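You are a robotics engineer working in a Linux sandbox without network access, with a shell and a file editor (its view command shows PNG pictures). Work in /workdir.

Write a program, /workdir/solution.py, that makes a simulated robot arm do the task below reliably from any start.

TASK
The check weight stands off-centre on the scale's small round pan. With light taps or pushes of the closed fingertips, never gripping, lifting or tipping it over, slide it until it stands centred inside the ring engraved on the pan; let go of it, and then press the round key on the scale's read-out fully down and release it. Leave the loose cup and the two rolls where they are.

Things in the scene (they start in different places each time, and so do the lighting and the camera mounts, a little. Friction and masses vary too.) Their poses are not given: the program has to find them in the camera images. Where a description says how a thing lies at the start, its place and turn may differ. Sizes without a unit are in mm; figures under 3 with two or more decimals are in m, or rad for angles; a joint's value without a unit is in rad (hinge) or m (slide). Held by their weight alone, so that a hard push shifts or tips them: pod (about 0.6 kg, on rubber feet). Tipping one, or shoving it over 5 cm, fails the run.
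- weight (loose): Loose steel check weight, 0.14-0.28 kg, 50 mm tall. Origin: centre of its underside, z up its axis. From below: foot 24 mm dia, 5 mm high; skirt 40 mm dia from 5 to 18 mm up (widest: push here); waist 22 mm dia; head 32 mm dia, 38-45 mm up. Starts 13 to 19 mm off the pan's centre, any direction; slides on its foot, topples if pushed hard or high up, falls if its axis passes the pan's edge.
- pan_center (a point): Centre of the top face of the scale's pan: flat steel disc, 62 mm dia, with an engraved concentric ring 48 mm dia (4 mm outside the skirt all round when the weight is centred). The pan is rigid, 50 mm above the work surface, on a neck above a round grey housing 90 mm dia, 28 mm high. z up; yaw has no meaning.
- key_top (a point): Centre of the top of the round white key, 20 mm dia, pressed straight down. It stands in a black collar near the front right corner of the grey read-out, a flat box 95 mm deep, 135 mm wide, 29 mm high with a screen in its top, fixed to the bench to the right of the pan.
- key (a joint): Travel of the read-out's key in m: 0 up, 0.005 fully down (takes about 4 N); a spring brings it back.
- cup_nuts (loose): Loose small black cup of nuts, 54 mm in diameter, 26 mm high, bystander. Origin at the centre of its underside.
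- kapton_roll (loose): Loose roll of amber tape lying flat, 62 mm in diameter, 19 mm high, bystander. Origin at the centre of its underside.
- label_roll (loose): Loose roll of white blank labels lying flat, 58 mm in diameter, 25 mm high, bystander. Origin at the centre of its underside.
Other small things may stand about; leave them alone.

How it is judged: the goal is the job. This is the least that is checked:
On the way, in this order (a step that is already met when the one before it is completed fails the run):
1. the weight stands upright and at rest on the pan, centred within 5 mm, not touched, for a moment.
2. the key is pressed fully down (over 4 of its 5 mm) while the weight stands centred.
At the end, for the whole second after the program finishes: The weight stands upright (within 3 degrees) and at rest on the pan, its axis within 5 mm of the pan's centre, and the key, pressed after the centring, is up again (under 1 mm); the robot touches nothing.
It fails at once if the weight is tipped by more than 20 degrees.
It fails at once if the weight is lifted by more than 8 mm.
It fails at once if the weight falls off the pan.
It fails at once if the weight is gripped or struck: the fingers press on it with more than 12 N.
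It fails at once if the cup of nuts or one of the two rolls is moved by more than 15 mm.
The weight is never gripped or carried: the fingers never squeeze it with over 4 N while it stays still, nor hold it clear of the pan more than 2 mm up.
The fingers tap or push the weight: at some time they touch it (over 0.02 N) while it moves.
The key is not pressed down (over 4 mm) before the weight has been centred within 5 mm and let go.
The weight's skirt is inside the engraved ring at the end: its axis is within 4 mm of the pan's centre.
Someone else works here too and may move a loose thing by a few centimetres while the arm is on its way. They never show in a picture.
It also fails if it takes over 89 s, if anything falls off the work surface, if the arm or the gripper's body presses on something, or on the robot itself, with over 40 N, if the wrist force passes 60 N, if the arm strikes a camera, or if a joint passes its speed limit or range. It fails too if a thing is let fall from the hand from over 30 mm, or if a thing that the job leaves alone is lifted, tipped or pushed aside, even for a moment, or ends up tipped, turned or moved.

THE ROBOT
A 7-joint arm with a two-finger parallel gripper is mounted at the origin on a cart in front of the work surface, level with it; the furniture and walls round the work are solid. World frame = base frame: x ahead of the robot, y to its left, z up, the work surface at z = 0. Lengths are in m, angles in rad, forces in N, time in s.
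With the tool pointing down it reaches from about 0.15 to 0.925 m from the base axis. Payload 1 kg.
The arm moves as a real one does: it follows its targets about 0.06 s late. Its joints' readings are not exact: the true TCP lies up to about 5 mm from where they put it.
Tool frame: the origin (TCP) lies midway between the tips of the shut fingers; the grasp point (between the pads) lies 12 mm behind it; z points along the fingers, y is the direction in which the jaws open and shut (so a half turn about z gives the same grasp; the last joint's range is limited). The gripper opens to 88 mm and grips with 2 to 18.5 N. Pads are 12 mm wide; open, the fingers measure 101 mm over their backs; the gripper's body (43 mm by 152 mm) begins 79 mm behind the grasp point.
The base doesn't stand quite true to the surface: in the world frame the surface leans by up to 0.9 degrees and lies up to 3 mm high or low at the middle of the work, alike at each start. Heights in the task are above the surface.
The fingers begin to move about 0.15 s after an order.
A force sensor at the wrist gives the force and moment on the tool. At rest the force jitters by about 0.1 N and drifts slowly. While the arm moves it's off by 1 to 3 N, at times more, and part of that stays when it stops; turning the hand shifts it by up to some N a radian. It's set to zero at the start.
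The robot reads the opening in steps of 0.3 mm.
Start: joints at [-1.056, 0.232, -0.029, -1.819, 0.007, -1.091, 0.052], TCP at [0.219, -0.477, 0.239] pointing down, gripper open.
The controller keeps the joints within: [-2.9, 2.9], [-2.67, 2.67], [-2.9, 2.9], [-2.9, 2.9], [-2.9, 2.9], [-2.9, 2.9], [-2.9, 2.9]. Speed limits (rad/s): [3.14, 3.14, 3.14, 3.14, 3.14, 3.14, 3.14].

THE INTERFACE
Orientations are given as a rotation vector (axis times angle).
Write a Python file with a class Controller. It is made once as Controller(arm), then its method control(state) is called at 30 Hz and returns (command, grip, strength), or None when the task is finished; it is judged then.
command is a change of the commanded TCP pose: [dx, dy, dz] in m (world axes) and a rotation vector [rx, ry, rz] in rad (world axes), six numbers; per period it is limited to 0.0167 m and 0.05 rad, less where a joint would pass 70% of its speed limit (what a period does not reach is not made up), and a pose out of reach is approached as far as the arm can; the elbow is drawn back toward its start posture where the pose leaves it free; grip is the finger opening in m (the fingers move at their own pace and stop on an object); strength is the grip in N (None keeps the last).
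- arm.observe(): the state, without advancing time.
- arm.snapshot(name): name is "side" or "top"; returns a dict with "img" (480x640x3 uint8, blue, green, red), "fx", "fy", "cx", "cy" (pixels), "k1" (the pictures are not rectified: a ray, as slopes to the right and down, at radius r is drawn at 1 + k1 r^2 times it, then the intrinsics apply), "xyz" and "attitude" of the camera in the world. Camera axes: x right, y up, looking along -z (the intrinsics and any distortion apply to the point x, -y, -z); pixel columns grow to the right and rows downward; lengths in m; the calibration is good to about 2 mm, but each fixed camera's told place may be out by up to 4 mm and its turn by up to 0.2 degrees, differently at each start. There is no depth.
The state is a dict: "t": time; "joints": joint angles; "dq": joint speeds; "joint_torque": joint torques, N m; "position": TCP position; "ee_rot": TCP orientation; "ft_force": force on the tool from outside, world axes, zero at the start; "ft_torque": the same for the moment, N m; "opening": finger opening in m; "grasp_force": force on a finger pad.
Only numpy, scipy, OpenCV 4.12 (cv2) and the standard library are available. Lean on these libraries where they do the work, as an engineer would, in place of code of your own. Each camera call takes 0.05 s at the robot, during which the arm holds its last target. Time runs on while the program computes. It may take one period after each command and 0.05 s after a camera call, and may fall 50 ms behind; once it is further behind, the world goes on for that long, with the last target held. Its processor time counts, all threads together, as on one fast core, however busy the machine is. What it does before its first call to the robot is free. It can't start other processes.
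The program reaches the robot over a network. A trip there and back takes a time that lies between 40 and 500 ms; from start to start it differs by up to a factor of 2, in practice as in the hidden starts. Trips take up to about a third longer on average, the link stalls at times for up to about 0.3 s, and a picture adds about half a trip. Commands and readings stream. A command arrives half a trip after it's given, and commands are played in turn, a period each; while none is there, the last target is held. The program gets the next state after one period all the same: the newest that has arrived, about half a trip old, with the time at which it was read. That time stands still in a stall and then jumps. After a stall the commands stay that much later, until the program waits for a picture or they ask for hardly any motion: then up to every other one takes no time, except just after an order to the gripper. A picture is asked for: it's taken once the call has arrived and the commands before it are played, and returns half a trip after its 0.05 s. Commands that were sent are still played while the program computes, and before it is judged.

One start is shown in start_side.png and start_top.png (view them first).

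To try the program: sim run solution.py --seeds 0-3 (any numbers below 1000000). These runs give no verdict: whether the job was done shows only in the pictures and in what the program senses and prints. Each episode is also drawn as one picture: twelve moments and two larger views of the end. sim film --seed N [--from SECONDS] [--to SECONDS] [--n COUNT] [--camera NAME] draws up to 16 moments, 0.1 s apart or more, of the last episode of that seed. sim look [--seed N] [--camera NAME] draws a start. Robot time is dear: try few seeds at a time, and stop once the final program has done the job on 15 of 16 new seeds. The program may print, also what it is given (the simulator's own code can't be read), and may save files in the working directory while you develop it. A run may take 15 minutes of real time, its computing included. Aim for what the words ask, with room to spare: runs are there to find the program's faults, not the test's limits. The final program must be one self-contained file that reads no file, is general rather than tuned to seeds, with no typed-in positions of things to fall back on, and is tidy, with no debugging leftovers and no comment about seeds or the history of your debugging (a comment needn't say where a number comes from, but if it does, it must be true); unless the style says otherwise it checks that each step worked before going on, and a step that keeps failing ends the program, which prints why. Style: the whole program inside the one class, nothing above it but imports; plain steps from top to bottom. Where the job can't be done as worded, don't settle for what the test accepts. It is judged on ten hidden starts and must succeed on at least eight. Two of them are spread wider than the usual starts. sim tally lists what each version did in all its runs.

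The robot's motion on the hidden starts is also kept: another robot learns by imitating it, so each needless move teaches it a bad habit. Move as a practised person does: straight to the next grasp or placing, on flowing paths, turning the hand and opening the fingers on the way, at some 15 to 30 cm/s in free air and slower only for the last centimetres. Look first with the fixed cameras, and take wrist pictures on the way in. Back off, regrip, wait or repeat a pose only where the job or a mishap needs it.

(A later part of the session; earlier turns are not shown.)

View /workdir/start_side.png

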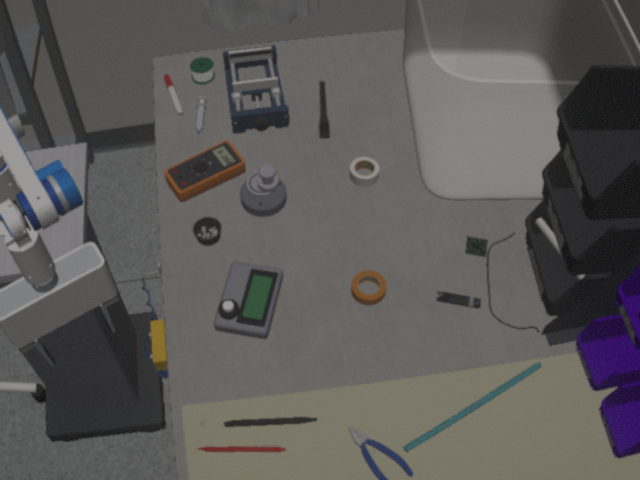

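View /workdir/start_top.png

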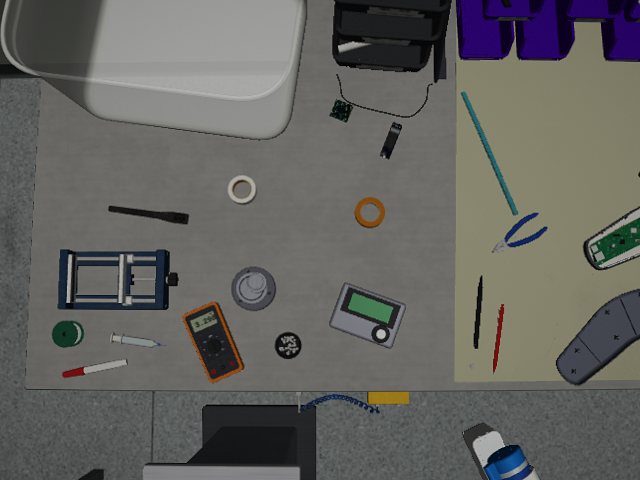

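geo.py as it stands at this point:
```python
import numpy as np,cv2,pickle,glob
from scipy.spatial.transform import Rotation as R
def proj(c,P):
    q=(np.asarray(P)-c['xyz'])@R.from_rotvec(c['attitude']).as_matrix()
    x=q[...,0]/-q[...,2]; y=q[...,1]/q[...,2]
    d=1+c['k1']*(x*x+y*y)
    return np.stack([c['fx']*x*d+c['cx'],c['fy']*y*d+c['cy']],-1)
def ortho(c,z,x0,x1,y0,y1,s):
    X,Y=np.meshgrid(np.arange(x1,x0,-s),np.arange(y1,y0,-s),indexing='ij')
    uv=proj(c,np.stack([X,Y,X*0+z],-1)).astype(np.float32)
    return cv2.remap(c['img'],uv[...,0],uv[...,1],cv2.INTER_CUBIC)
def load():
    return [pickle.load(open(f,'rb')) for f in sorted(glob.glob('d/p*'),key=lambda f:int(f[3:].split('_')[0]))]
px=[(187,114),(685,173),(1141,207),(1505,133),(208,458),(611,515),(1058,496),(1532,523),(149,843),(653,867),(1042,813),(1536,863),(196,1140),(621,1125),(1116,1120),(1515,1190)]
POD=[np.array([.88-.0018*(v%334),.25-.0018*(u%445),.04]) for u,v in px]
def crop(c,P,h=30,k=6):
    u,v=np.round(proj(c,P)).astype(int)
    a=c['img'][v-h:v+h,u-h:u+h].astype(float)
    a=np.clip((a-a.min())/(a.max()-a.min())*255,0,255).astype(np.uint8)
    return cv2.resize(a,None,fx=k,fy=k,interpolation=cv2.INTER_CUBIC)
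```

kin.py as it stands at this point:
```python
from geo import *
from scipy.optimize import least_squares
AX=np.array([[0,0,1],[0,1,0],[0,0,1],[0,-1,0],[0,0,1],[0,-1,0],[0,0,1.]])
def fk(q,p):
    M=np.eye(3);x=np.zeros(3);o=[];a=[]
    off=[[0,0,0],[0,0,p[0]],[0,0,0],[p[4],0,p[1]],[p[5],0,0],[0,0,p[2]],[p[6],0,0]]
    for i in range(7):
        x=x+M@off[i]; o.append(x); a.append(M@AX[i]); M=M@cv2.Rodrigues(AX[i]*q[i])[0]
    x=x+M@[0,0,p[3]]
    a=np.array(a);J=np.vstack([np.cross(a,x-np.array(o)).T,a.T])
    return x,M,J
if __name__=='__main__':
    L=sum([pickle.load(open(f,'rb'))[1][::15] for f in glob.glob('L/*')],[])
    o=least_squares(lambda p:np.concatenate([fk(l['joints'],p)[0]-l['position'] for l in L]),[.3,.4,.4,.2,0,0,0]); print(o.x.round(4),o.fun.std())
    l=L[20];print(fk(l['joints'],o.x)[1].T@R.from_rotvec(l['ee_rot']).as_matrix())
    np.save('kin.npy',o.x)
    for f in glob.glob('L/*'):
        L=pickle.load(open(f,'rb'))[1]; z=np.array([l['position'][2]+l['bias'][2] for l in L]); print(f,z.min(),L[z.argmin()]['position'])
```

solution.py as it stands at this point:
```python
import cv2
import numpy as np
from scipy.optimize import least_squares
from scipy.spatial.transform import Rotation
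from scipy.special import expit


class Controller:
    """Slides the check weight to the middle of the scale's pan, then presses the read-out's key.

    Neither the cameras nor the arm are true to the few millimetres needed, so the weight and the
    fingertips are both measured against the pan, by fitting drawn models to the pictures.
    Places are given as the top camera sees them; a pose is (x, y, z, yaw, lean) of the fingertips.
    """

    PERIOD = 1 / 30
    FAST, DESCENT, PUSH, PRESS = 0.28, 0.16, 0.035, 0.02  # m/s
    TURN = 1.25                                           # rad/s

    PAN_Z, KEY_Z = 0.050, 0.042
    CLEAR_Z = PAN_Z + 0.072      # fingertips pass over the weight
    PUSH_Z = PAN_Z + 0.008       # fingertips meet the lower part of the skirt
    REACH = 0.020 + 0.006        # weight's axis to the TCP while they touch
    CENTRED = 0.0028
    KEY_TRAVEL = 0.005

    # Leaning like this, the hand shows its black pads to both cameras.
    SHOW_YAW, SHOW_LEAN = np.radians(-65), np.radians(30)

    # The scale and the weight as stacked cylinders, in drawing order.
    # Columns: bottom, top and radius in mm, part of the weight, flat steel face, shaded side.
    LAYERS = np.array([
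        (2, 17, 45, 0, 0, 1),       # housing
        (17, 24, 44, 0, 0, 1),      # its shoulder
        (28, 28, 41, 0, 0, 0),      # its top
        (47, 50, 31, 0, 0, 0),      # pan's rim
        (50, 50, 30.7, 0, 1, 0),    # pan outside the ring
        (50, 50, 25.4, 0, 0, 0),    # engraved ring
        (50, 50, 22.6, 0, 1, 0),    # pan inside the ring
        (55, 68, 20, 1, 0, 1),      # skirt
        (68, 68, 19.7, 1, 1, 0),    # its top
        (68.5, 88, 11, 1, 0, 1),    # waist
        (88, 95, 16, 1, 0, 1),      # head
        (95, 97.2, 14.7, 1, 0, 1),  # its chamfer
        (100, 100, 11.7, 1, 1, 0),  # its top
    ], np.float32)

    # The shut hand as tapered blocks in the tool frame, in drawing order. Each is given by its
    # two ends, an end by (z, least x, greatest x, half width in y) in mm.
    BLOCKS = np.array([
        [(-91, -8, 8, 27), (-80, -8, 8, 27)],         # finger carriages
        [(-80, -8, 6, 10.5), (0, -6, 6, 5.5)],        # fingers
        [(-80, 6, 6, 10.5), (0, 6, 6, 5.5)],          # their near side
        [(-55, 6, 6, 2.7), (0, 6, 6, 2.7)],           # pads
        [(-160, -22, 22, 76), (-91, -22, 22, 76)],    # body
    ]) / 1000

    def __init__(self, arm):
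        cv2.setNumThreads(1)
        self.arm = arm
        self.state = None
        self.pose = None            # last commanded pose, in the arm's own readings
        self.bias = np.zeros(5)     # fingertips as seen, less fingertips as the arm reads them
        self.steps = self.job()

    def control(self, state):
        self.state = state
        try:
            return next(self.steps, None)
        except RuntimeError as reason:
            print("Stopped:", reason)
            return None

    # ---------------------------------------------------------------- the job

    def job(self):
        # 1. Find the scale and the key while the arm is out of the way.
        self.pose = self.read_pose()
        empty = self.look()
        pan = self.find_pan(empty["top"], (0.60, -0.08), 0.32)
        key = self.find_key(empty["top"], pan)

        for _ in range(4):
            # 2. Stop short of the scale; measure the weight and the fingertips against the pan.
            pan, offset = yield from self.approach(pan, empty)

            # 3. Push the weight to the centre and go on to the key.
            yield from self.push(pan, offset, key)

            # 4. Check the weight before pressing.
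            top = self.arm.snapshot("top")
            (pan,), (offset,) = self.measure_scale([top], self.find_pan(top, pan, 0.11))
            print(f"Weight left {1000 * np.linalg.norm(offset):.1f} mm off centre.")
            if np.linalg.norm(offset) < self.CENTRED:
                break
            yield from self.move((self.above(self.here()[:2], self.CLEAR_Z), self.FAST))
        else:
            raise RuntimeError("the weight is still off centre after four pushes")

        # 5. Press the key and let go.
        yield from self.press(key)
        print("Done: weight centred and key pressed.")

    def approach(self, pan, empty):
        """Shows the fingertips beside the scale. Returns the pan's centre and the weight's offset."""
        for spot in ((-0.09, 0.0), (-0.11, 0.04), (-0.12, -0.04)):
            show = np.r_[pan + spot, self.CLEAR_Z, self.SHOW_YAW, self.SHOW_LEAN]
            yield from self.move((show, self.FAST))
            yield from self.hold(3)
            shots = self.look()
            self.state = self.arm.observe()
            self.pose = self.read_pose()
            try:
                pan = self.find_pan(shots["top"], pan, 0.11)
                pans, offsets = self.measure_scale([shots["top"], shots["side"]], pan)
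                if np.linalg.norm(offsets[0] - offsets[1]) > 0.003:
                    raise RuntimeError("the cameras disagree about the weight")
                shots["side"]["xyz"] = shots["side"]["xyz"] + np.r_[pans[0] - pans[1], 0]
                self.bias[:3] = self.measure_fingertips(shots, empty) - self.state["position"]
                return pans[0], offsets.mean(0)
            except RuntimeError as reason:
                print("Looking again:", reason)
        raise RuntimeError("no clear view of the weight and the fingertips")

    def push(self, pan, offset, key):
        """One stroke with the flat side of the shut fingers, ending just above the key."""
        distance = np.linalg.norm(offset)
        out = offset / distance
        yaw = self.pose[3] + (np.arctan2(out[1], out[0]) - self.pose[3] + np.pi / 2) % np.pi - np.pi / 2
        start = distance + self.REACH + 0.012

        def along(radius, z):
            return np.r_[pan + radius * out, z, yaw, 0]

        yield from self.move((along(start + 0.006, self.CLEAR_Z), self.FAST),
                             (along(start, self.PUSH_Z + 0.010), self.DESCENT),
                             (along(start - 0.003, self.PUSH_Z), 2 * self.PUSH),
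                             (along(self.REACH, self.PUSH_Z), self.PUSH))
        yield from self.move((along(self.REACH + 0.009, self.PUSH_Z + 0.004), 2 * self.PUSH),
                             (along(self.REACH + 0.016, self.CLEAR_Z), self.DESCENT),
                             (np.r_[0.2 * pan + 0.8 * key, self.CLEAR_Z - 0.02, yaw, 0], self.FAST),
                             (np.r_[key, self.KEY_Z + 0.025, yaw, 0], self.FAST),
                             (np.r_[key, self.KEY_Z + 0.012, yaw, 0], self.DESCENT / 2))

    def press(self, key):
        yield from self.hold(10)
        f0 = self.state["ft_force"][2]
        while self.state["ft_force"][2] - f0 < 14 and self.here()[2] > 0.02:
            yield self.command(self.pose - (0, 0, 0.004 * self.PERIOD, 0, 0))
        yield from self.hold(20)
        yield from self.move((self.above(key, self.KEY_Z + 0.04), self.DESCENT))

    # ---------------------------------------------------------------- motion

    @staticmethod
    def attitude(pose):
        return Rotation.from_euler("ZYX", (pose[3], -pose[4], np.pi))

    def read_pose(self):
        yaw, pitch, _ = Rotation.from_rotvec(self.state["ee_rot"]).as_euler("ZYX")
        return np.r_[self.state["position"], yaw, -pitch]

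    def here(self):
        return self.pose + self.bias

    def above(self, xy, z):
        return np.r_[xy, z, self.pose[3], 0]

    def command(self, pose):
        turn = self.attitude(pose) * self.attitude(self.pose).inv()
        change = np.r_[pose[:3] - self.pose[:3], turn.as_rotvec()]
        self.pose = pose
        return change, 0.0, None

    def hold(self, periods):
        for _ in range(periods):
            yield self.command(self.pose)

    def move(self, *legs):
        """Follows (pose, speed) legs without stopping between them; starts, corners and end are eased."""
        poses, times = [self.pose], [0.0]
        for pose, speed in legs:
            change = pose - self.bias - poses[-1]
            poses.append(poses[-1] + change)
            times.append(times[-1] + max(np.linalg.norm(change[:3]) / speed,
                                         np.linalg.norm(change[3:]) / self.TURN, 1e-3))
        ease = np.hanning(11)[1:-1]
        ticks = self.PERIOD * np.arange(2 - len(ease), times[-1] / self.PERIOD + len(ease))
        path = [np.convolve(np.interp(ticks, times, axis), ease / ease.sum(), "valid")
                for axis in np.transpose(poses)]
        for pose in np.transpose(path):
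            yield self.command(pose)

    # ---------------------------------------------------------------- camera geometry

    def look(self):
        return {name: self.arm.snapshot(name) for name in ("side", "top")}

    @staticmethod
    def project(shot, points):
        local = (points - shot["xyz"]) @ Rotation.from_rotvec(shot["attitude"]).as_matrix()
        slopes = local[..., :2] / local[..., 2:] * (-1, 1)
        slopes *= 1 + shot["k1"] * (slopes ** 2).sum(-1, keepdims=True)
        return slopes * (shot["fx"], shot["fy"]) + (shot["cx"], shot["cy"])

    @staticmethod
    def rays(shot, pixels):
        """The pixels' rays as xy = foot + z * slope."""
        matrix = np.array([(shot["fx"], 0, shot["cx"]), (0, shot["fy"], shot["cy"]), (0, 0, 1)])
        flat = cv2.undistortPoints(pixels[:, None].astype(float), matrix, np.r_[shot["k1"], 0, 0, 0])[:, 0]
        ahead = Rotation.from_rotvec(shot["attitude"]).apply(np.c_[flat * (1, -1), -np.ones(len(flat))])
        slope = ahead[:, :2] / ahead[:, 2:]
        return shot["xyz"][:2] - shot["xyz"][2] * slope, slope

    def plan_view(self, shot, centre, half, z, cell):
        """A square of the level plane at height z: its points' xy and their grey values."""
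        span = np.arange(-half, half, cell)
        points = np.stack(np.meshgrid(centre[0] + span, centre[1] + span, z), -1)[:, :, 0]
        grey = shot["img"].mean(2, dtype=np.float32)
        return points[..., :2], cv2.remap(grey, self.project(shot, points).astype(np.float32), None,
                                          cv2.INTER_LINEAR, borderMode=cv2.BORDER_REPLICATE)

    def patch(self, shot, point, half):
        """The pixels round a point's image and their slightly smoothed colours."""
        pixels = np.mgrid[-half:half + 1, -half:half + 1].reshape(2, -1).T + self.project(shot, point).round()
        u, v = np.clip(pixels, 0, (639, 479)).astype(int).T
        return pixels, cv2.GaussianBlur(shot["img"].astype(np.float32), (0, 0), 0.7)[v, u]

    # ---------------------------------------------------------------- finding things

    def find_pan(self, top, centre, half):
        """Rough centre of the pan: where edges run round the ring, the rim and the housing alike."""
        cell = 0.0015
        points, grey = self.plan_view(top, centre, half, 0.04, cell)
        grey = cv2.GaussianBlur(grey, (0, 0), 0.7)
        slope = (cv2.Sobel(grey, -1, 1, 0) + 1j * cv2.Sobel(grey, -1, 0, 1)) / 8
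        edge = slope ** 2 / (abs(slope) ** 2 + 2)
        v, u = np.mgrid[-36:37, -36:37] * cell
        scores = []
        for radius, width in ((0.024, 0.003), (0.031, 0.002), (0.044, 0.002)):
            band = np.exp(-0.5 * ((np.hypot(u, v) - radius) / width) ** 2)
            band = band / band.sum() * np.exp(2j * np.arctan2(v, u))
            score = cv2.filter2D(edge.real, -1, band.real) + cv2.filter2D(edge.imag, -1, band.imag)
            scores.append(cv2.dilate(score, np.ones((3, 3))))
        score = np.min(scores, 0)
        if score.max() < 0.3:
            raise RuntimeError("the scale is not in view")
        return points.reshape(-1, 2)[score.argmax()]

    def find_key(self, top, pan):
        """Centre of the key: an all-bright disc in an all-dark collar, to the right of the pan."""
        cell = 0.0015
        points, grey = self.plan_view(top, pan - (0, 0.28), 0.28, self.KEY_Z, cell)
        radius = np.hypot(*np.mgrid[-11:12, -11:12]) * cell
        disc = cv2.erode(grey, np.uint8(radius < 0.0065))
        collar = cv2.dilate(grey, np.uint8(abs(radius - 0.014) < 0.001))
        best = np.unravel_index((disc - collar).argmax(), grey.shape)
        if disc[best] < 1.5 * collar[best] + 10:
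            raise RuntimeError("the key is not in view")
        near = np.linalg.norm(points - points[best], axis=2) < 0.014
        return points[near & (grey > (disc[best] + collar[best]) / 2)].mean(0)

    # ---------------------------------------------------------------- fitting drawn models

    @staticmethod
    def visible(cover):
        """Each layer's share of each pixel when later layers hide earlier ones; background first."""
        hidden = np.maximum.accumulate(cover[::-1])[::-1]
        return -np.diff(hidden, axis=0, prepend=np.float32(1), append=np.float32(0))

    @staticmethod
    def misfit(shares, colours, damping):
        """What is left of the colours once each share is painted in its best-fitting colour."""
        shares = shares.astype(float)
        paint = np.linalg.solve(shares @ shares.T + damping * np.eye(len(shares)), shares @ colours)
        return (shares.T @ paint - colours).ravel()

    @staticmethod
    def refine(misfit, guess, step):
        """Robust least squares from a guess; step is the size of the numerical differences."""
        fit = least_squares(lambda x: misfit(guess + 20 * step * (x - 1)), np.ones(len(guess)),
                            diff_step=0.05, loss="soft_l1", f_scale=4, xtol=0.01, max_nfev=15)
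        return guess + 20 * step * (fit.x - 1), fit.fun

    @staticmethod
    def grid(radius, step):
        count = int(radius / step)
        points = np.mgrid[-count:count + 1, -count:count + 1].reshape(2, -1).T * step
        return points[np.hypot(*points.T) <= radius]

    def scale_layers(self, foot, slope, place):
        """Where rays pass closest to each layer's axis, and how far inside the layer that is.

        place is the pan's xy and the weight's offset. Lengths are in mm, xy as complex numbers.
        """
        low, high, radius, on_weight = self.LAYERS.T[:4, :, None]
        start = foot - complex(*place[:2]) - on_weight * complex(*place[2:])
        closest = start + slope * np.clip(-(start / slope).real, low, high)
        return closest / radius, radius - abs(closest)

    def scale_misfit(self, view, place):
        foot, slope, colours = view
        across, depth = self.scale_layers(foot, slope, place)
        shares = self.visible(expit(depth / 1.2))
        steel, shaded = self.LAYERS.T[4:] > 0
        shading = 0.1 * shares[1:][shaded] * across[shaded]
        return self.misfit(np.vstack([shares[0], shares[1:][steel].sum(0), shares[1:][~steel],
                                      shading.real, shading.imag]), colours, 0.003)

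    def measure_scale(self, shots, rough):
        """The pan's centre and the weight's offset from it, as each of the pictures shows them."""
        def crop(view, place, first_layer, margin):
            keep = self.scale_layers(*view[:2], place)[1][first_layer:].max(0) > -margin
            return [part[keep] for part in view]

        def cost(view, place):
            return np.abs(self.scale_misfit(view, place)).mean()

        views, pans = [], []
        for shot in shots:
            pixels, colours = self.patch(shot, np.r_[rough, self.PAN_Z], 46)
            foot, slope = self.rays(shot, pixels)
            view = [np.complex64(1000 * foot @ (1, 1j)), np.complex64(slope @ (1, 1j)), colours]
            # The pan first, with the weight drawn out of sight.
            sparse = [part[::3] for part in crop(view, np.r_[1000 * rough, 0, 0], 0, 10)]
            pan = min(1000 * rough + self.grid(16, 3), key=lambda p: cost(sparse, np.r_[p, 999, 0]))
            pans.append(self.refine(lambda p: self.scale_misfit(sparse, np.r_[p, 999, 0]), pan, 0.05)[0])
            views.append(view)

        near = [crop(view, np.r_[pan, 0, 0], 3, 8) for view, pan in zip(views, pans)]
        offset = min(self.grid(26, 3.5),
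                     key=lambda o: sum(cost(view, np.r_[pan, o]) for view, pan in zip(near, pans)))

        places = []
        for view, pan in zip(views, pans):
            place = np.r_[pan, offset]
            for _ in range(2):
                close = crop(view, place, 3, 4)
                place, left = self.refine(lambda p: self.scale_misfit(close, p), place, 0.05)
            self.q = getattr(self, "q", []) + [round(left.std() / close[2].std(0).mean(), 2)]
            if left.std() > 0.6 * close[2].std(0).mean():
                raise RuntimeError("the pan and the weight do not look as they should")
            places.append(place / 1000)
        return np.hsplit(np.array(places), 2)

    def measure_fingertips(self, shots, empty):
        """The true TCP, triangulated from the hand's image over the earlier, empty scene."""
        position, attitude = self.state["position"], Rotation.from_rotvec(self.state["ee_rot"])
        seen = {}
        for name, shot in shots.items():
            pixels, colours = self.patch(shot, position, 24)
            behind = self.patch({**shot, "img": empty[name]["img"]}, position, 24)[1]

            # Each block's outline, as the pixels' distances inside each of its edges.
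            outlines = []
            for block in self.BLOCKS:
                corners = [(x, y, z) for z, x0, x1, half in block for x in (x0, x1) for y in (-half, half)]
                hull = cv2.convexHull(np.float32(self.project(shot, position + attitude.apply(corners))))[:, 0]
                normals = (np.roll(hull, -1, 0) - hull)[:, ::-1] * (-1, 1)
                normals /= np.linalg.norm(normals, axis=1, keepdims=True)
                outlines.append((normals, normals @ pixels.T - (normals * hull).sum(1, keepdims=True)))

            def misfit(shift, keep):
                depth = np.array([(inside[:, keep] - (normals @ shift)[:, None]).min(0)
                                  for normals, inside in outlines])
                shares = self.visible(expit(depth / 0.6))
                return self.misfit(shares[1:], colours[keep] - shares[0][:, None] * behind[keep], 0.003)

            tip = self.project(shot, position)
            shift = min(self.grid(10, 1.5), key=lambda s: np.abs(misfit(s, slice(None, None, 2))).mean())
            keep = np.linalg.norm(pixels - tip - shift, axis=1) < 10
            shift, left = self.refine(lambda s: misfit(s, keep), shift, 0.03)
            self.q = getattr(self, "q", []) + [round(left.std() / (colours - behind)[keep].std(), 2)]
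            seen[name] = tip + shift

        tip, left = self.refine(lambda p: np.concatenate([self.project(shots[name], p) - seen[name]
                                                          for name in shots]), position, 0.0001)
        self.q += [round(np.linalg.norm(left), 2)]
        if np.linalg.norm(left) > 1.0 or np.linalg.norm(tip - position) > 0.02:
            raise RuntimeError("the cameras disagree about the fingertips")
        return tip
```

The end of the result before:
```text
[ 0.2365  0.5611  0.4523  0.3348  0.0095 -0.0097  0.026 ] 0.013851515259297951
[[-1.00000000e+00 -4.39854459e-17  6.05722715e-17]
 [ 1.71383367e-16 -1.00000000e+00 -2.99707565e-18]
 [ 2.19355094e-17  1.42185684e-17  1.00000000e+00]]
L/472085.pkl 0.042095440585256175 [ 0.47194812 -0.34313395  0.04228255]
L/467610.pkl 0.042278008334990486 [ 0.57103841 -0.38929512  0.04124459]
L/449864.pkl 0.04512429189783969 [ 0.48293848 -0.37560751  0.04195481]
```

```bash
cd /workdir; sed -i 's/off=\[\[0,0,0\].*/off=np.reshape(p,(8,3))/; s/x=x+M@\[0,0,p\[3\]\]/x=x+M@off[7]/; s/lambda p:np.concatenate(\[fk/lambda p:np.concatenate([1e-3*p]+[fk/; s/\[.3,.4,.4,.2,0,0,0\]); print(o.x.round(4)/np.zeros(24)); print(o.x.round(3).reshape(8,3)/' kin.py; python3 kin.py
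cat > ks.py <<'E'
from kin import *
import itertools
from solution import Controller
p=np.load('kin.npy'); q0=np.array([-1.056,0.232,-0.029,-1.819,0.007,-1.091,0.052])
def run(q,gen):
    pk=0;n=0;j7=0
    for c,_,_ in gen:
        for k in range(2):
            J=fk(q,p)[2];Ji=np.linalg.pinv(J);dq=Ji@c/2+(np.eye(7)-Ji@J)@(q0-q)*.005
            q=q+dq;pk=max(pk,abs(dq).max()*60);j7=max(j7,abs(q[6]))
        n+=1
    return q,pk,n/30,j7
for rel,lean,wl,turn in[(-75,28,2,1.4),(-90,28,2,1.4),(-90,28,1.3,1.4),(-100,28,1.3,1.4)]:
  out=[]
  for pan in[(.48,-.22),(.48,.03),(.72,-.2),(.72,.03),(.58,-.08)]:
    pan=np.array(pan);az=np.arctan2(pan[1],pan[0]);rad=pan/np.linalg.norm(pan)
    C=Controller(None);C.pose=np.array([.219,-.477,.238,np.radians(-65.3),0])
    def leg(pose): 
        d=pose-C.pose; T=max(np.linalg.norm(d[:3])/.28,(abs(d[3])+wl*abs(d[4]))/turn); C.TURN=99
        return C.move((pose,np.linalg.norm(d[:3])/T))
    show=np.r_[pan-.12*rad+.02*np.array([-rad[1],rad[0]]),.135,az+np.radians(rel),np.radians(lean)]
    q,pk,T,_=run(q0,leg(show)); s='%s first %.2f %.1fs q %s |'%(pan,pk,T,q.round(2))
    for dy in(-150,-90,-30,30):
        C.pose=show.copy();a=az+np.radians(dy)
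        _,pk,T,j7=run(q,leg(np.r_[pan-.06*np.array([np.cos(a),np.sin(a)]),.122,a,0])); s+=' %.2f/%.1fs/%.1f'%(pk,T,j7)
    print(rel,s)
E
python3 ks.py
```

```text
[[ 0.     0.     0.115]
 [ 0.     0.032  0.115]
 [-0.     0.032  0.26 ]
 [ 0.    -0.03   0.26 ]
 [-0.    -0.03   0.229]
 [ 0.    -0.018  0.229]
 [ 0.    -0.018  0.143]
 [-0.    -0.     0.143]] 3.306451893833249e-05
[[-1.00000000e+00 -4.39854459e-17  6.05722715e-17]
 [ 1.71383367e-16 -1.00000000e+00 -2.99707565e-18]
 [ 2.19355094e-17  1.42185684e-17  1.00000000e+00]]
L/472085.pkl 0.042095440585256175 [ 0.47194812 -0.34313395  0.04228255]
L/467610.pkl 0.042278008334990486 [ 0.57103841 -0.38929512  0.04124459]
L/449864.pkl 0.04512429189783969 [ 0.48293848 -0.37560751  0.04195481]
-75 [ 0.48 -0.22] first 2.18 1.6s q [-0.3   0.16  0.35 -2.34 -0.72 -0.9   2.31] | 0.50/1.9s/2.8 0.65/1.2s/2.3 1.43/1.5s/2.3 1.97/2.3s/2.3
-75 [0.48 0.03] first 1.66 2.2s q [-0.42  0.03  1.1  -2.51 -0.63 -0.91  2.4 ] | 0.51/1.9s/3.0 0.45/1.2s/2.4 1.41/1.5s/2.4 1.96/2.3s/2.4
-75 [ 0.72 -0.2 ] first 1.35 2.1s q [-0.03  0.51  0.06 -1.81 -0.66 -0.95  2.03] | 0.59/1.9s/2.7 0.63/1.2s/2.0 1.07/1.5s/2.0 1.40/2.3s/2.0
-75 [0.72 0.03] first 1.22 2.6s q [ 0.06  0.45  0.37 -1.92 -0.79 -1.01  2.17] | 0.56/1.9s/2.8 0.60/1.2s/2.2 1.10/1.5s/2.2 1.44/2.3s/2.2
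-75 [ 0.58 -0.08] first 1.63 2.1s q [-0.16  0.24  0.47 -2.24 -0.77 -0.94  2.3 ] | 0.50/1.9s/2.8 0.61/1.2s/2.3 1.30/1.5s/2.3 1.77/2.3s/2.3
-90 [ 0.48 -0.22] first 2.27 1.6s q [-0.26  0.22  0.3  -2.25 -0.62 -1.    2.45] | 0.46/1.7s/2.8 0.84/1.0s/2.5 1.40/1.7s/2.5 1.87/2.5s/2.5
-90 [0.48 0.03] first 1.64 2.2s q [-0.31  0.12  0.96 -2.42 -0.59 -1.04  2.58] | 0.43/1.7s/3.0 0.75/1.0s/2.6 1.41/1.7s/2.6 1.90/2.5s/2.6
-90 [ 0.72 -0.2 ] first 1.48 2.1s q [-0.02  0.56  0.05 -1.71 -0.57 -1.09  2.19] | 0.55/1.7s/2.7 0.58/1.0s/2.2 1.07/1.7s/2.2 1.36/2.5s/2.2
-90 [0.72 0.03] first 1.32 2.6s q [ 0.08  0.5   0.34 -1.82 -0.69 -1.14  2.32] | 0.53/1.7s/2.8 0.58/1.0s/2.3 1.10/1.7s/2.3 1.40/2.5s/2.3
-90 [ 0.58 -0.08] first 1.71 2.1s q [-0.12  0.3   0.43 -2.15 -0.67 -1.05  2.45] | 0.46/1.7s/2.8 0.72/1.0s/2.4 1.29/1.7s/2.4 1.70/2.5s/2.4
-90 [ 0.48 -0.22] first 2.27 1.6s q [-0.26  0.22  0.3  -2.25 -0.62 -1.    2.45] | 0.54/1.5s/2.8 1.27/0.7s/2.5 1.69/1.5s/2.5 2.11/2.2s/2.5
-90 [0.48 0.03] first 1.64 2.2s q [-0.31  0.12  0.96 -2.42 -0.59 -1.04  2.58] | 0.52/1.5s/3.0 1.11/0.7s/2.6 1.69/1.5s/2.6 2.15/2.2s/2.6
-90 [ 0.72 -0.2 ] first 1.48 2.1s q [-0.02  0.56  0.05 -1.71 -0.57 -1.09  2.19] | 0.65/1.5s/2.7 0.87/0.7s/2.2 1.29/1.5s/2.2 1.53/2.2s/2.2
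-90 [0.72 0.03] first 1.32 2.6s q [ 0.08  0.5   0.34 -1.82 -0.69 -1.14  2.32] | 0.63/1.5s/2.8 0.86/0.7s/2.3 1.32/1.5s/2.3 1.57/2.2s/2.3
-90 [ 0.58 -0.08] first 1.71 2.1s q [-0.12  0.3   0.43 -2.15 -0.67 -1.05  2.45] | 0.54/1.5s/2.8 1.08/0.7s/2.4 1.54/1.5s/2.4 1.91/2.2s/2.4
-100 [ 0.48 -0.22] first 2.35 1.6s q [-0.25  0.26  0.26 -2.19 -0.55 -1.06  2.54] | 0.52/1.4s/2.8 1.24/0.9s/2.5 1.65/1.6s/2.5 2.04/2.4s/2.5
-100 [0.48 0.03] first 1.67 2.2s q [-0.26  0.16  0.88 -2.37 -0.55 -1.1   2.68] | 0.45/1.4s/3.0 1.16/0.9s/2.7 1.67/1.6s/2.7 2.09/2.4s/2.7
-100 [ 0.72 -0.2 ] first 1.57 2.1s q [-0.02  0.6   0.03 -1.64 -0.5  -1.18  2.29] | 0.62/1.4s/2.7 0.85/0.9s/2.3 1.27/1.6s/2.3 1.50/2.4s/2.3
-100 [0.72 0.03] first 1.38 2.6s q [ 0.1   0.54  0.32 -1.76 -0.63 -1.22  2.42] | 0.59/1.4s/2.8 0.88/0.9s/2.4 1.30/1.6s/2.4 1.54/2.4s/2.4
-100 [ 0.58 -0.08] first 1.77 2.1s q [-0.1   0.33  0.39 -2.09 -0.6  -1.12  2.54] | 0.51/1.4s/2.8 1.09/0.9s/2.5 1.51/1.6s/2.5 1.85/2.4s/2.5
```

```bash
cd /workdir; python3 - <<'E'
s=open('solution.py').read()
def rep(a,b):
    global s
    assert s.count(a)==1,a
    s=s.replace(a,b)
def between(a,b,new):
    global s
    i,j=s.index(a),s.index(b); s=s[:i]+new+s[j:]
between("    PERIOD = 1 / 30","    # The scale and the weight as",'''    PERIOD = 1 / 30
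    FAST, DESCENT, SLOW, PUSH, CREEP = 0.28, 0.16, 0.07, 0.035, 0.003   # m/s
    # Seconds per radian of (yaw, lean): for each alone, and for the last joint, which serves both.
    TURN_TIME = np.array([(0.75, 0), (0, 1.8), (0.65, -1.4)])

    PAN_Z, KEY_Z, KEY_TRAVEL = 0.050, 0.047, 0.005
    CLEAR_Z = PAN_Z + 0.072      # the fingertips pass over the weight
    PUSH_Z = PAN_Z + 0.008       # the fingertips meet the lower part of the skirt
    REACH = 0.020 + 0.006        # from the weight's axis to the TCP while they touch
    CENTRED = 0.0028             # largest accepted offset; the ring allows 4 mm
    KEY_STOP = 7.5               # N, well over the key's spring

''')
between("        for _ in range(4):","    # ---------------------------------------------------------------- motion",'''        for _ in range(4):
            # 2. Stop short of the scale; measure the weight and the fingertips against the pan.
            pan, offset = yield from self.approach(pan, empty)

            # 3. Push the weight to the centre and go on to the key.
            yield from self.push(pan, offset, key)

            # 4. Check the weight before pressing.
            if self.is_centred(pan):
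                break
            yield from self.move((self.above(key, self.CLEAR_Z), self.FAST))
        else:
            raise RuntimeError("the weight is still not centred after four pushes")

        # 5. Press the key and let go.
        for _ in range(2):
            if (yield from self.press(key)):
                print("Done: weight centred, key pressed and released.")
                return
        raise RuntimeError("the key's bottom stop was not felt")

    def approach(self, pan, empty):
        """Shows the fingertips beside the scale. Returns the pan's centre and the weight's offset."""
        for spot in ((-0.11, 0.0), (-0.11, 0.05), (-0.13, -0.04)):
            yield from self.move((self.showing_pose(pan, spot, empty["top"]), self.FAST))
            yield from self.hold(3)
            shots = self.look()
            self.take_pose()
            try:
                pan = self.find_pan(shots["top"], pan, 0.11)
                pans, offsets = self.measure_scale([shots["top"], shots["side"]], pan)
                if np.linalg.norm(offsets[0] - offsets[1]) > 0.003:
                    raise RuntimeError("the cameras disagree about the weight")
                # Shift the side camera so that both cameras put the pan in the same place.
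                shots["side"]["xyz"] = shots["side"]["xyz"] + np.r_[pans[0] - pans[1], 0]
                self.bias[:3] = self.measure_fingertips(shots, empty) - self.state["position"]
                return pans[0], offsets.mean(0)
            except RuntimeError as reason:
                print("No measurement:", reason)
        raise RuntimeError("no clear view of the weight and the fingertips")

    def showing_pose(self, pan, spot, top):
        """At spot (outward, left) from the pan, leaning just enough for both cameras to see the pads."""
        bearing = np.arctan2(pan[1], pan[0])
        tip = np.r_[pan, self.CLEAR_Z + 0.01] + Rotation.from_euler("z", bearing).apply((*spot, 0))
        yaw = bearing - np.radians(55)
        sight = top["xyz"] - tip
        lean = np.radians(24) - np.arctan2(sight[:2] @ (np.cos(yaw), np.sin(yaw)), sight[2])
        return np.r_[tip, yaw, lean]

    def push(self, pan, offset, key):
        """One stroke with the flat side of the shut fingers, then on to just above the key."""
        heading = np.arctan2(offset[1], offset[0])
        start = np.linalg.norm(offset) + self.REACH + 0.012
        # Either flat side will do: take the yaw that keeps the last joint well within its range.
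        least = np.arctan2(pan[1], pan[0]) - np.radians(125)
        yaw = least + (heading - least) % np.pi

        def along(radius, z):
            return np.r_[pan + radius * np.array([np.cos(heading), np.sin(heading)]), z, yaw, 0]

        yield from self.move((along(start + 0.006, self.CLEAR_Z), self.FAST),
                             (along(start, self.PUSH_Z + 0.010), self.DESCENT),
                             (along(start - 0.003, self.PUSH_Z), self.SLOW),
                             (along(self.REACH, self.PUSH_Z), self.PUSH))
        yield from self.move((along(self.REACH + 0.009, self.PUSH_Z + 0.004), self.SLOW),
                             (along(self.REACH + 0.016, self.CLEAR_Z), self.DESCENT),
                             (self.above(0.3 * pan + 0.7 * key, self.CLEAR_Z - 0.010), self.FAST),
                             (self.above(key, self.KEY_Z + 0.025), self.FAST),
                             (self.above(key, self.KEY_Z + 0.012), self.SLOW))

    def is_centred(self, pan):
        top = self.arm.snapshot("top")
        self.take_pose()
        try:
            _, offsets = self.measure_scale([top], self.find_pan(top, pan, 0.11))
        except RuntimeError as reason:
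            print("No measurement:", reason)
            return False
        print(f"The weight stands {1000 * np.linalg.norm(offsets):.1f} mm off centre.")
        return np.linalg.norm(offsets) < self.CENTRED

    def press(self, key):
        """Presses until the force rises sharply, then lifts off. True if that was at the key's stop."""
        bottom = self.KEY_Z - self.KEY_TRAVEL
        rest = self.state["ft_force"][2]
        stop = np.inf
        for command in self.move((self.above(key, self.KEY_Z + 0.002), self.SLOW),
                                 (self.above(key, bottom - 0.0015), self.PUSH),
                                 (self.above(key, bottom - 0.009), self.CREEP)):
            yield command
            height = self.state["position"][2] + self.bias[2]
            if self.state["ft_force"][2] - rest > self.KEY_STOP:
                stop = height
                break
        yield from self.move((self.above(key, self.KEY_Z + 0.005), self.SLOW),
                             (self.above(key, self.KEY_Z + 0.035), self.DESCENT))
        return abs(stop - bottom) < self.KEY_TRAVEL

''')
rep("            height = self.state[\"position\"][2] + self.bias[2]\n","")
rep("stop = height","stop = self.state[\"position\"][2] + self.bias[2]")
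between("    def read_pose","    def above",'''    def take_pose(self):
        """With the arm at rest, carries on from where it really is."""
        self.state = self.arm.observe()
        yaw, pitch, _ = Rotation.from_rotvec(self.state["ee_rot"]).as_euler("ZYX")
        self.pose = np.r_[self.state["position"], yaw, -pitch]

''')
rep("        self.pose = self.read_pose()\n        empty = self.look()\n","        empty = self.look()\n        self.take_pose()\n")
rep("np.linalg.norm(change[3:]) / self.TURN, 1e-3))","*abs(self.TURN_TIME @ change[3:]), 1e-3))")
# the leaning branch of the yaw must not wrap at half a turn
rep('''        self.pose = np.r_[self.state["position"], yaw, -pitch]''','''        self.pose = np.r_[self.state["position"], yaw, -pitch]''')
open('solution.py','w').write(s)
E
cat > ks.py <<'E'
from kin import *
from solution import Controller
p=np.load('kin.npy'); q0=np.array([-1.056,0.232,-0.029,-1.819,0.007,-1.091,0.052])
def run(q,gen):
    pk=0;n=0;j7=0
    for c,_,_ in gen:
        J=fk(q,p)[2];Ji=np.linalg.pinv(J);dq=Ji@c+(np.eye(7)-Ji@J)@(q0-q)*.01
        q=q+dq;pk=max(pk,abs(dq).max()*30);j7=max(j7,abs(q[6]));n+=1
    return q,pk,n/30,j7
for pan in[(.44,-.24),(.48,-.2),(.46,.05),(.74,-.24),(.74,.05),(.58,-.08)]:
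    pan=np.array(pan)
    C=Controller(None);C.pose=np.array([.219,-.477,.238,np.radians(-65.3),0])
    show=C.showing_pose(pan,(-.11,0),{'xyz':np.array([.48,-.21,1.37])})
    q,pk,T,_=run(q0,C.move((show,.28))); s='%s lean %.0f first %.2f %.1fs q %s |'%(pan,np.degrees(show[4]),pk,T,q.round(2))
    r=[]
    for a in np.arange(0,6.28,.2):
        C.pose=show.copy()
        r.append(run(q,C.push(pan,.016*np.array([np.cos(a),np.sin(a)]),np.array([.42,-.38])))[1:])
    print(s,np.max(r,0).round(2),np.mean(r,0).round(2))
E
python3 ks.py
```

```text
[ 0.44 -0.24] lean 22 first 2.18 1.5s q [-0.47  0.03  0.32 -2.46 -0.68 -0.64  1.85] | [2.39 4.87 2.31] [1.54 4.09 1.88]
[ 0.48 -0.2 ] lean 21 first 1.86 1.6s q [-0.41  0.06  0.34 -2.41 -0.63 -0.65  1.78] | [2.19 4.97 2.4 ] [1.42 4.17 1.84]
[0.46 0.05] lean 12 first 1.15 2.2s q [-0.41 -0.1   0.79 -2.5  -0.2  -0.65  1.38] | [1.81 5.67 2.52] [1.23 4.84 1.59]
[ 0.74 -0.24] lean 26 first 1.05 2.1s q [-0.08  0.5  -0.02 -1.82 -0.63 -0.73  1.63] | [1.52 5.73 2.15] [1.11 4.85 1.69]
[0.74 0.05] lean 19 first 0.83 2.7s q [-0.    0.42  0.33 -1.91 -0.64 -0.8   1.62] | [1.52 6.27 2.24] [1.12 5.35 1.71]
[ 0.58 -0.08] lean 18 first 1.22 2.0s q [-0.25  0.17  0.39 -2.26 -0.58 -0.69  1.67] | [1.85 5.53 2.28] [1.25 4.62 1.75]
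```

```bash
cd /workdir; sed -i 's/(0.65, -1.4)/(0.78, -1.75)/' solution.py; cat solution.py wrap.txt > dev.py; rm L/*; sim run dev.py --seeds 3-10 | grep -v drawn
cat > st.py <<'E'
from geo import *
np.set_printoptions(precision=2,suppress=True,linewidth=200)
for f in sorted(glob.glob('L/*')):
    S,L=pickle.load(open(f,'rb')); z=np.array([l['position'][2]+l['bias'][2] for l in L]); F=np.array([l['ft_force'][2] for l in L])
    i=np.argmax(F)
    print(f,'key stop',(z[i]*1e3).round(1),'Fz',F.max().round(1),L[i]['position'][:2],'maxdq',max(abs(l['dq']).max() for l in L).round(2))
E
python3 st.py
```

```text
seed 3: ran (13.57 s, 0.68 s of it while the program computed)
  peaks (forces smoothed over 0.04 s; joint_speed as a share of its limit): {'wrist_N': 27.84, 'joint_speed': 0.53}
  printed:
    t 3.9 pan [ 508.92 -201.85  510.74 -202.44] off [-14.55  -9.59 -14.67  -9.03]
    t 10.2 pan [ 508.91 -201.87] off [ 0.76 -0.15]
    The weight stands 0.8 mm off centre.
    Done: weight centred, key pressed and released.
    449657 bias [-4.33 -2.28  2.21] [0.32 0.15 0.1  0.15 0.09 0.39]
seed 4: ran (15.29 s, 0.68 s of it while the program computed)
  peaks (forces smoothed over 0.04 s; joint_speed as a share of its limit): {'wrist_N': 13.53, 'joint_speed': 0.43}
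  printed:
    t 5.1 pan [556.33 -44.89 557.35 -51.82] off [12.44  8.04 12.86  7.61]
    t 11.5 pan [556.16 -44.97] off [ 0.69 -0.04]
    The weight stands 0.7 mm off centre.
    Done: weight centred, key pressed and released.
    457678 bias [-7.    3.36 -0.57] [0.42 0.15 0.14 0.16 0.24 0.44]
seed 5: ran (13.29 s, 0.67 s of it while the program computed)
  peaks (forces smoothed over 0.04 s; joint_speed as a share of its limit): {'wrist_N': 23.87, 'joint_speed': 0.33}
  printed:
    t 4.4 pan [ 660.73 -122.57  659.37 -122.02] off [-4.11 16.46 -4.64 16.98]
    t 10.0 pan [ 660.88 -122.73] off [ 1.01 -0.41]
    The weight stands 1.1 mm off centre.
    Done: weight centred, key pressed and released.
    480514 bias [-4.88  0.38  1.18] [0.27 0.17 0.16 0.22 0.36 0.31]
seed 6: ran (14.27 s, 0.68 s of it while the program computed)
  peaks (forces smoothed over 0.04 s; joint_speed as a share of its limit): {'wrist_N': 13.06, 'joint_speed': 0.4}
  printed:
    t 4.7 pan [ 540.3  -102.41  545.73  -97.39] off [-8.2  10.22 -8.3  10.28]
    t 10.1 pan [ 540.32 -102.41] off [0.42 0.6 ]
    The weight stands 0.7 mm off centre.
    Done: weight centred, key pressed and released.
    453547 bias [-5.65 -0.08 -2.46] [0.29 0.16 0.4  0.1  0.15 0.33]
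seed 7: ran (14.79 s, 0.69 s of it while the program computed)
  peaks (forces smoothed over 0.04 s; joint_speed as a share of its limit): {'wrist_N': 33.6, 'joint_speed': 0.34}
  printed:
    t 5.4 pan [590.69 -49.12 590.04 -45.57] off [ 5.61 15.63  5.62 15.46]
    t 11.2 pan [590.65 -49.38] off [0.49 0.6 ]
    The weight stands 0.8 mm off centre.
    Done: weight centred, key pressed and released.
    451666 bias [-6.53 -1.89  0.99] [0.4  0.17 0.13 0.1  0.04 0.42]
seed 8: ran (14.16 s, 0.68 s of it while the program computed)
  peaks (forces smoothed over 0.04 s; joint_speed as a share of its limit): {'wrist_N': 24.52, 'joint_speed': 0.32}
  printed:
    t 4.9 pan [622.17 -20.37 623.8  -20.31] off [  4.28 -12.99   4.17 -13.24]
    t 10.5 pan [622.07 -20.18] off [1.02 1.21]
    The weight stands 1.6 mm off centre.
    Done: weight centred, key pressed and released.
    478234 bias [-5.11 -3.02  0.08] [0.24 0.16 0.16 0.16 0.24 0.26]
seed 9: ran (12.55 s, 0.68 s of it while the program computed)
  peaks (forces smoothed over 0.04 s; joint_speed as a share of its limit): {'wrist_N': 14.73, 'joint_speed': 0.44}
  printed:
    t 4.1 pan [ 523.18 -121.84  515.21 -121.64] off [ -1.08 -15.11  -0.55 -15.4 ]
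    t 8.7 pan [ 523.18 -121.82] off [ 1.39 -0.65]
    The weight stands 1.5 mm off centre.
    Done: weight centred, key pressed and released.
    468048 bias [-0.52  2.62 -3.79] [0.32 0.14 0.24 0.12 0.19 0.37]
seed 10: ran (13.87 s, 0.65 s of it while the program computed)
  peaks (forces smoothed over 0.04 s; joint_speed as a share of its limit): {'wrist_N': 32.56, 'joint_speed': 0.34}
  printed:
    t 4.5 pan [566.86 -14.5  564.45  -9.08] off [ 7.14 13.74  7.15 13.9 ]
    t 10.3 pan [566.85 -14.61] off [0.77 1.07]
    The weight stands 1.3 mm off centre.
    Done: weight centred, key pressed and released.
    464623 bias [-4.    0.07  1.37] [0.31 0.18 0.12 0.22 0.44 0.35]
8 run
L/449657.pkl key stop 44.2 Fz 26.2 [ 0.47 -0.37] maxdq 1.66
L/451666.pkl key stop 43.7 Fz 31.6 [ 0.43 -0.32] maxdq 1.07
L/453547.pkl key stop 39.2 Fz 11.7 [ 0.51 -0.41] maxdq 1.26
L/457678.pkl key stop 41.0 Fz 12.9 [ 0.62 -0.35] maxdq 1.35
L/464623.pkl key stop 43.8 Fz 30.2 [ 0.41 -0.36] maxdq 1.06
L/468048.pkl key stop 39.6 Fz 14.2 [ 0.42 -0.3 ] maxdq 1.39
L/478234.pkl key stop 42.6 Fz 23.2 [ 0.39 -0.38] maxdq 0.99
L/480514.pkl key stop 43.4 Fz 22.5 [ 0.42 -0.39] maxdq 1.05
```

```bash
cd /workdir; cat > ff.py <<'E'
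from geo import *
from solution import Controller
np.set_printoptions(precision=2,suppress=True,linewidth=200)
C=Controller(None); rows=[]
for f in sorted(glob.glob('L/*')):
    S,L=pickle.load(open(f,'rb')); empty={n:d for n,d,_ in S[:2]}; sh={n:dict(d) for n,d,_ in S[2:4]}; C.state=st=S[3][2]
    P,O=C.measure_scale([sh['top'],sh['side']],C.find_pan(empty['top'],(.6,-.08),.32))
    sh['side']['xyz']=sh['side']['xyz']+np.r_[P[0]-P[1],0]
    tip=C.measure_fingertips(sh,empty); print(f,(tip-st['position'])*1e3, (S[2][2]['position']-st['position'])*1e3)
    A=R.from_rotvec(st['ee_rot']); t=[]
    for n in('side','top'):
        c=np.round(proj(sh[n],tip)).astype(int)+[-5,-5]; h=22;k=8
        a=cv2.resize(cv2.convertScaleAbs(sh[n]['img'][c[1]-h:c[1]+h,c[0]-h:c[0]+h],alpha=1.7),None,fx=k,fy=k,interpolation=cv2.INTER_CUBIC)
        for b in C.BLOCKS:
            co=[(x,y,z) for z,x0,x1,hf in b for x in(x0,x1) for y in(-hf,hf)]
            uv=(proj(sh[n],tip+A.apply(co))-c+h+.5)*k-.5
            cv2.polylines(a,[cv2.convexHull(np.int32(uv.round()))],True,(0,0,255),1)
        t.append(a)
    rows.append(np.hstack(t))
cv2.imwrite('a.png',np.vstack([np.hstack(rows[i:i+2]) for i in range(0,8,2)]))
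E
python3 ff.py
```

View /workdir/a.png

```text
L/449657.pkl [-4.33 -2.28  2.21] [-0.34 -0.    0.45]
L/451666.pkl [-6.53 -1.89  0.99] [-0.36 -0.77  0.42]
L/453547.pkl [-5.65 -0.08 -2.47] [-0.29 -0.07  0.36]
L/457678.pkl [-7.    3.36 -0.58] [-0.32 -0.56  0.21]
L/464623.pkl [-4.    0.08  1.36] [-0.48 -0.45  0.34]
L/468048.pkl [-0.52  2.62 -3.8 ] [-0.22  0.01  0.35]
L/478234.pkl [-5.11 -3.02  0.08] [-0.25 -0.64  0.42]
L/480514.pkl [-4.88  0.38  1.18] [-0.41 -0.49  0.43]
```

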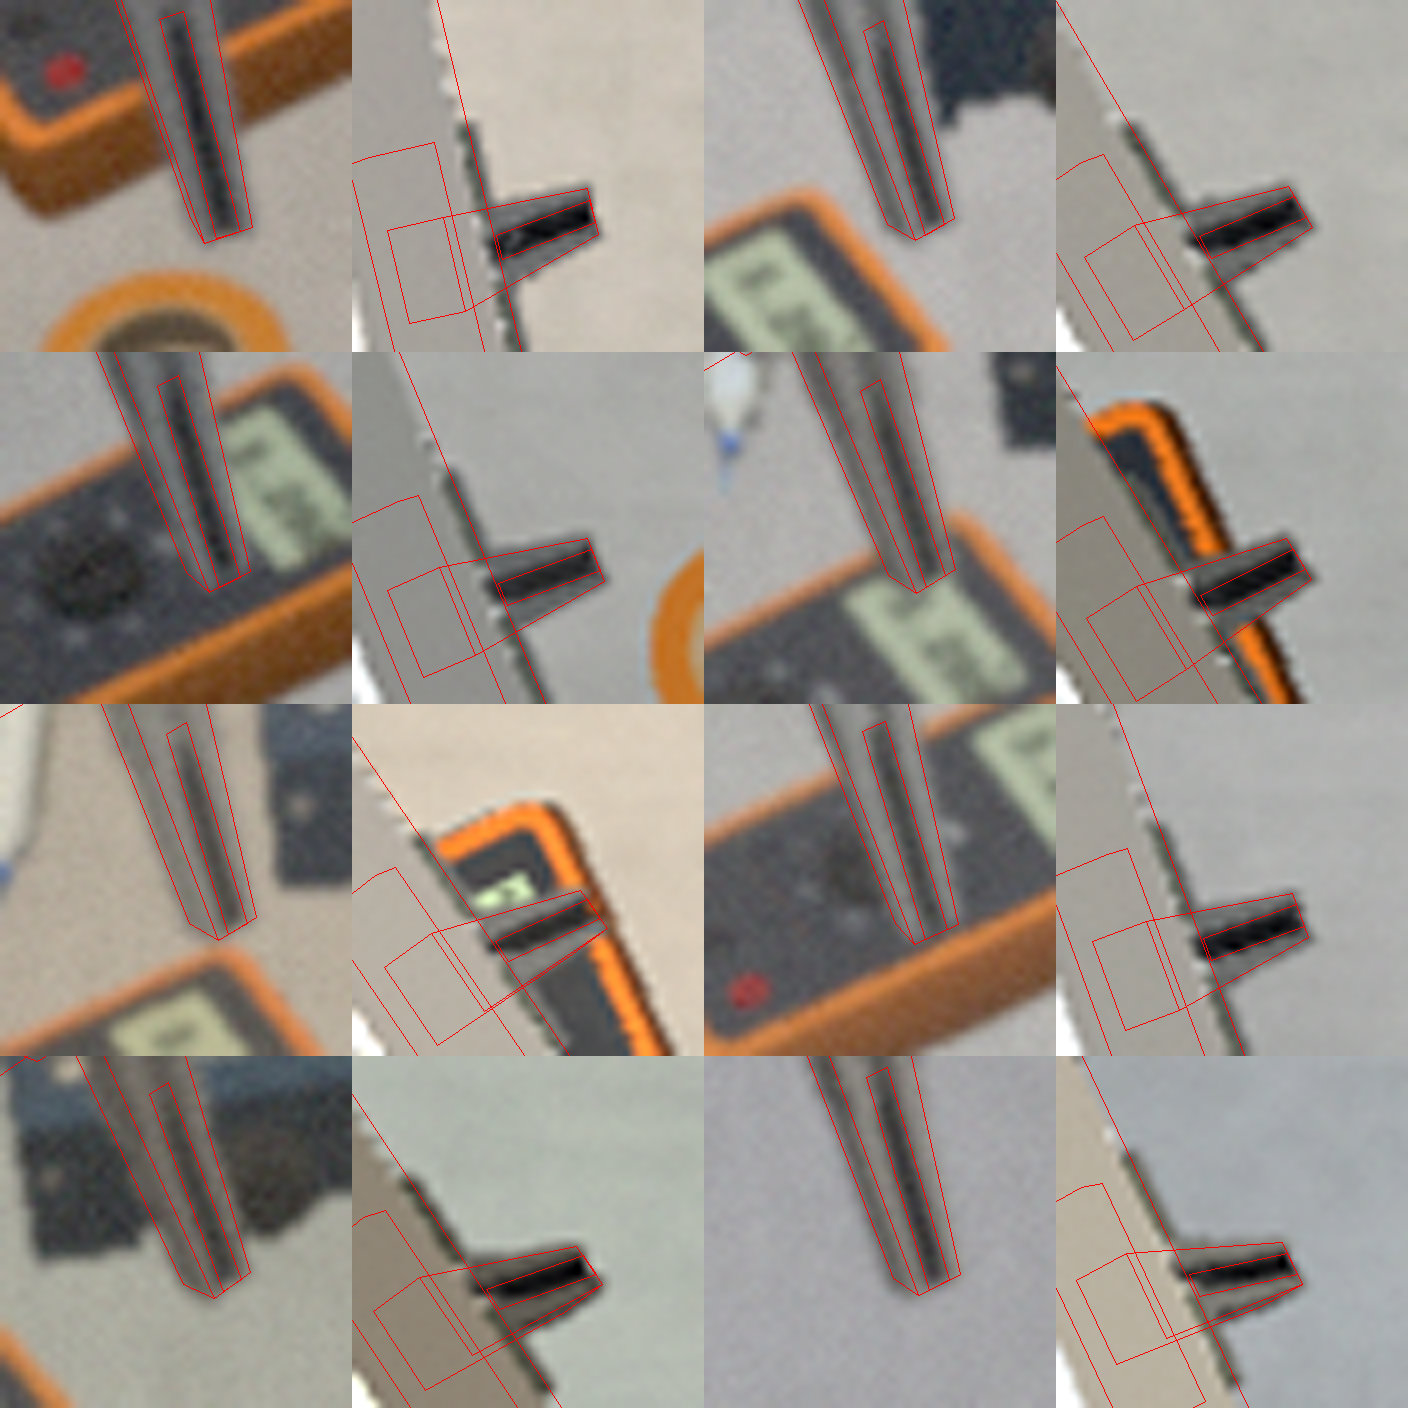

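```bash
cd /workdir; cat > fg.py <<'E'
from geo import *
from solution import Controller
from scipy.optimize import least_squares
from scipy.special import expit
import sys
np.set_printoptions(precision=2,suppress=True,linewidth=200)
C=Controller(None); data=[]
for f in sorted(glob.glob('L/*')):
    S,L=pickle.load(open(f,'rb')); empty={n:d for n,d,_ in S[:2]}; sh={n:dict(d) for n,d,_ in S[2:4]}; C.state=st=S[3][2]
    P,O=C.measure_scale([sh['top'],sh['side']],C.find_pan(empty['top'],(.6,-.08),.32))
    sh['side']['xyz']=sh['side']['xyz']+np.r_[P[0]-P[1],0]
    tip=C.measure_fingertips(sh,empty); V=[]
    for n in sh:
        px,col=C.patch(sh[n],tip,14); bh=C.patch({**sh[n],'img':empty[n]['img']},tip,14)[1]
        k=np.linalg.norm(px-proj(sh[n],tip),axis=1)<10; V.append((n,sh[n],px[k],col[k],bh[k]))
        far=(np.abs(col-bh).max(1)<12); print(n,(col[far].mean(0)/bh[far].mean(0)).round(3),end=' ')
    print()
    data.append([tip,R.from_rotvec(st['ee_rot']),V,st['position']])
q=dict(xw=8,y1=10.5,y0=5.5,pe=0,pw=2.7,bx=22,ss=.6,st=.6,x0=6)
def blocks(q):
    return np.array([[(-80,-q['xw'],q['xw'],q['y1']),(0,-q['x0'],q['x0'],q['y0'])],[(-80,q['xw'],q['xw'],q['y1']),(0,q['x0'],q['x0'],q['y0'])],[(-55,6,6,q['pw']),(q['pe'],6,6,q['pw'])],[(-160,-q['bx'],q['bx'],76),(-91,-q['bx'],q['bx'],76)]])/1e3
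def res(d,tip,q):
    out=[]
    for n,sh,px,col,bh in d[2]:
        dep=[]
        for b in blocks(q):
            co=[(x,y,z) for z,x0,x1,h in b for x in(x0,x1) for y in(-h,h)]
            uv=proj(sh,tip+d[1].apply(co)); hull=uv[cv2.convexHull(np.float32(uv),returnPoints=False)[:,0]]
            nm=(np.roll(hull,-1,0)-hull)[:,::-1]*(-1,1); nm/=np.linalg.norm(nm,axis=1,keepdims=True)
            dep.append((nm@px.T-(nm*hull).sum(1,keepdims=True)).min(0))
        s=C.visible(expit(np.array(dep)/q['s'+n[0]]))
        X=np.vstack([s[1]+s[2],.1*s[1],s[3],s[4]])
        out.append(C.misfit(X,col-s[0][:,None]*bh,.01))
    return np.concatenate(out)
keys=list(q);N=len(data)
def allr(x):
    qq=dict(zip(keys,x[:len(keys)]-10+q0)); return np.concatenate([res(d,d[0]+(x[len(keys)+3*i:][:3]-10)*1e-3,qq) for i,d in enumerate(data)])
q0=np.array([q[k] for k in keys],float)
o=least_squares(allr,np.zeros(len(keys)+3*N)+10,diff_step=.002,loss='soft_l1',f_scale=4,max_nfev=25)
print(dict(zip(keys,(o.x[:len(keys)]-10+q0).round(2).tolist())),o.fun.std(),allr(o.x*0+10).std())
for i,d in enumerate(data): print((d[0]-d[3])*1e3,(d[0]-d[3])*1e3+o.x[len(keys)+3*i:][:3]-10,o.x[len(keys)+3*i:][:3]-10)
E
OMP_NUM_THREADS=1 python3 fg.py
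```

```text
side [1. 1. 1.] top [1. 1. 1.] 
side [0.99 0.99 0.99] top [0.98 0.98 0.98] 
side [1.01 1.01 1.01] top [0.99 0.99 0.99] 
side [1. 1. 1.] top [0.99 0.99 0.99] 
side [0.99 0.99 0.99] top [1.01 1.   1.  ] 
side [1.01 1.01 1.01] top [0.98 0.98 0.98] 
side [1. 1. 1.] top [0.99 0.99 0.99] 
side [0.98 0.98 0.98] top [0.98 0.99 1.  ] 
{'xw': 11.02, 'y1': 9.95, 'y0': 6.58, 'pe': -2.33, 'pw': 2.93, 'bx': 22.31, 'ss': 0.66, 'st': 0.53, 'x0': 5.9} 2.5474438376051807 3.509736789919911
[-4.33 -2.28  2.21] [-4.27 -2.6   1.46] [ 0.06 -0.32 -0.76]
[-6.53 -1.89  0.99] [-6.31 -2.33  0.64] [ 0.22 -0.44 -0.34]
[-5.65 -0.08 -2.47] [-5.37 -0.4  -1.87] [ 0.27 -0.32  0.6 ]
[-7.    3.36 -0.58] [-6.68  3.22 -1.58] [ 0.33 -0.14 -1.01]
[-4.    0.08  1.36] [-3.86  0.78 -0.66] [ 0.14  0.71 -2.03]
[-0.52  2.62 -3.8 ] [-0.5   1.8  -1.13] [ 0.02 -0.83  2.67]
[-5.11 -3.02  0.08] [-5.   -3.11 -0.13] [ 0.11 -0.09 -0.21]
[-4.88  0.38  1.18] [-4.55  0.15 -0.2 ] [ 0.33 -0.23 -1.37]
```

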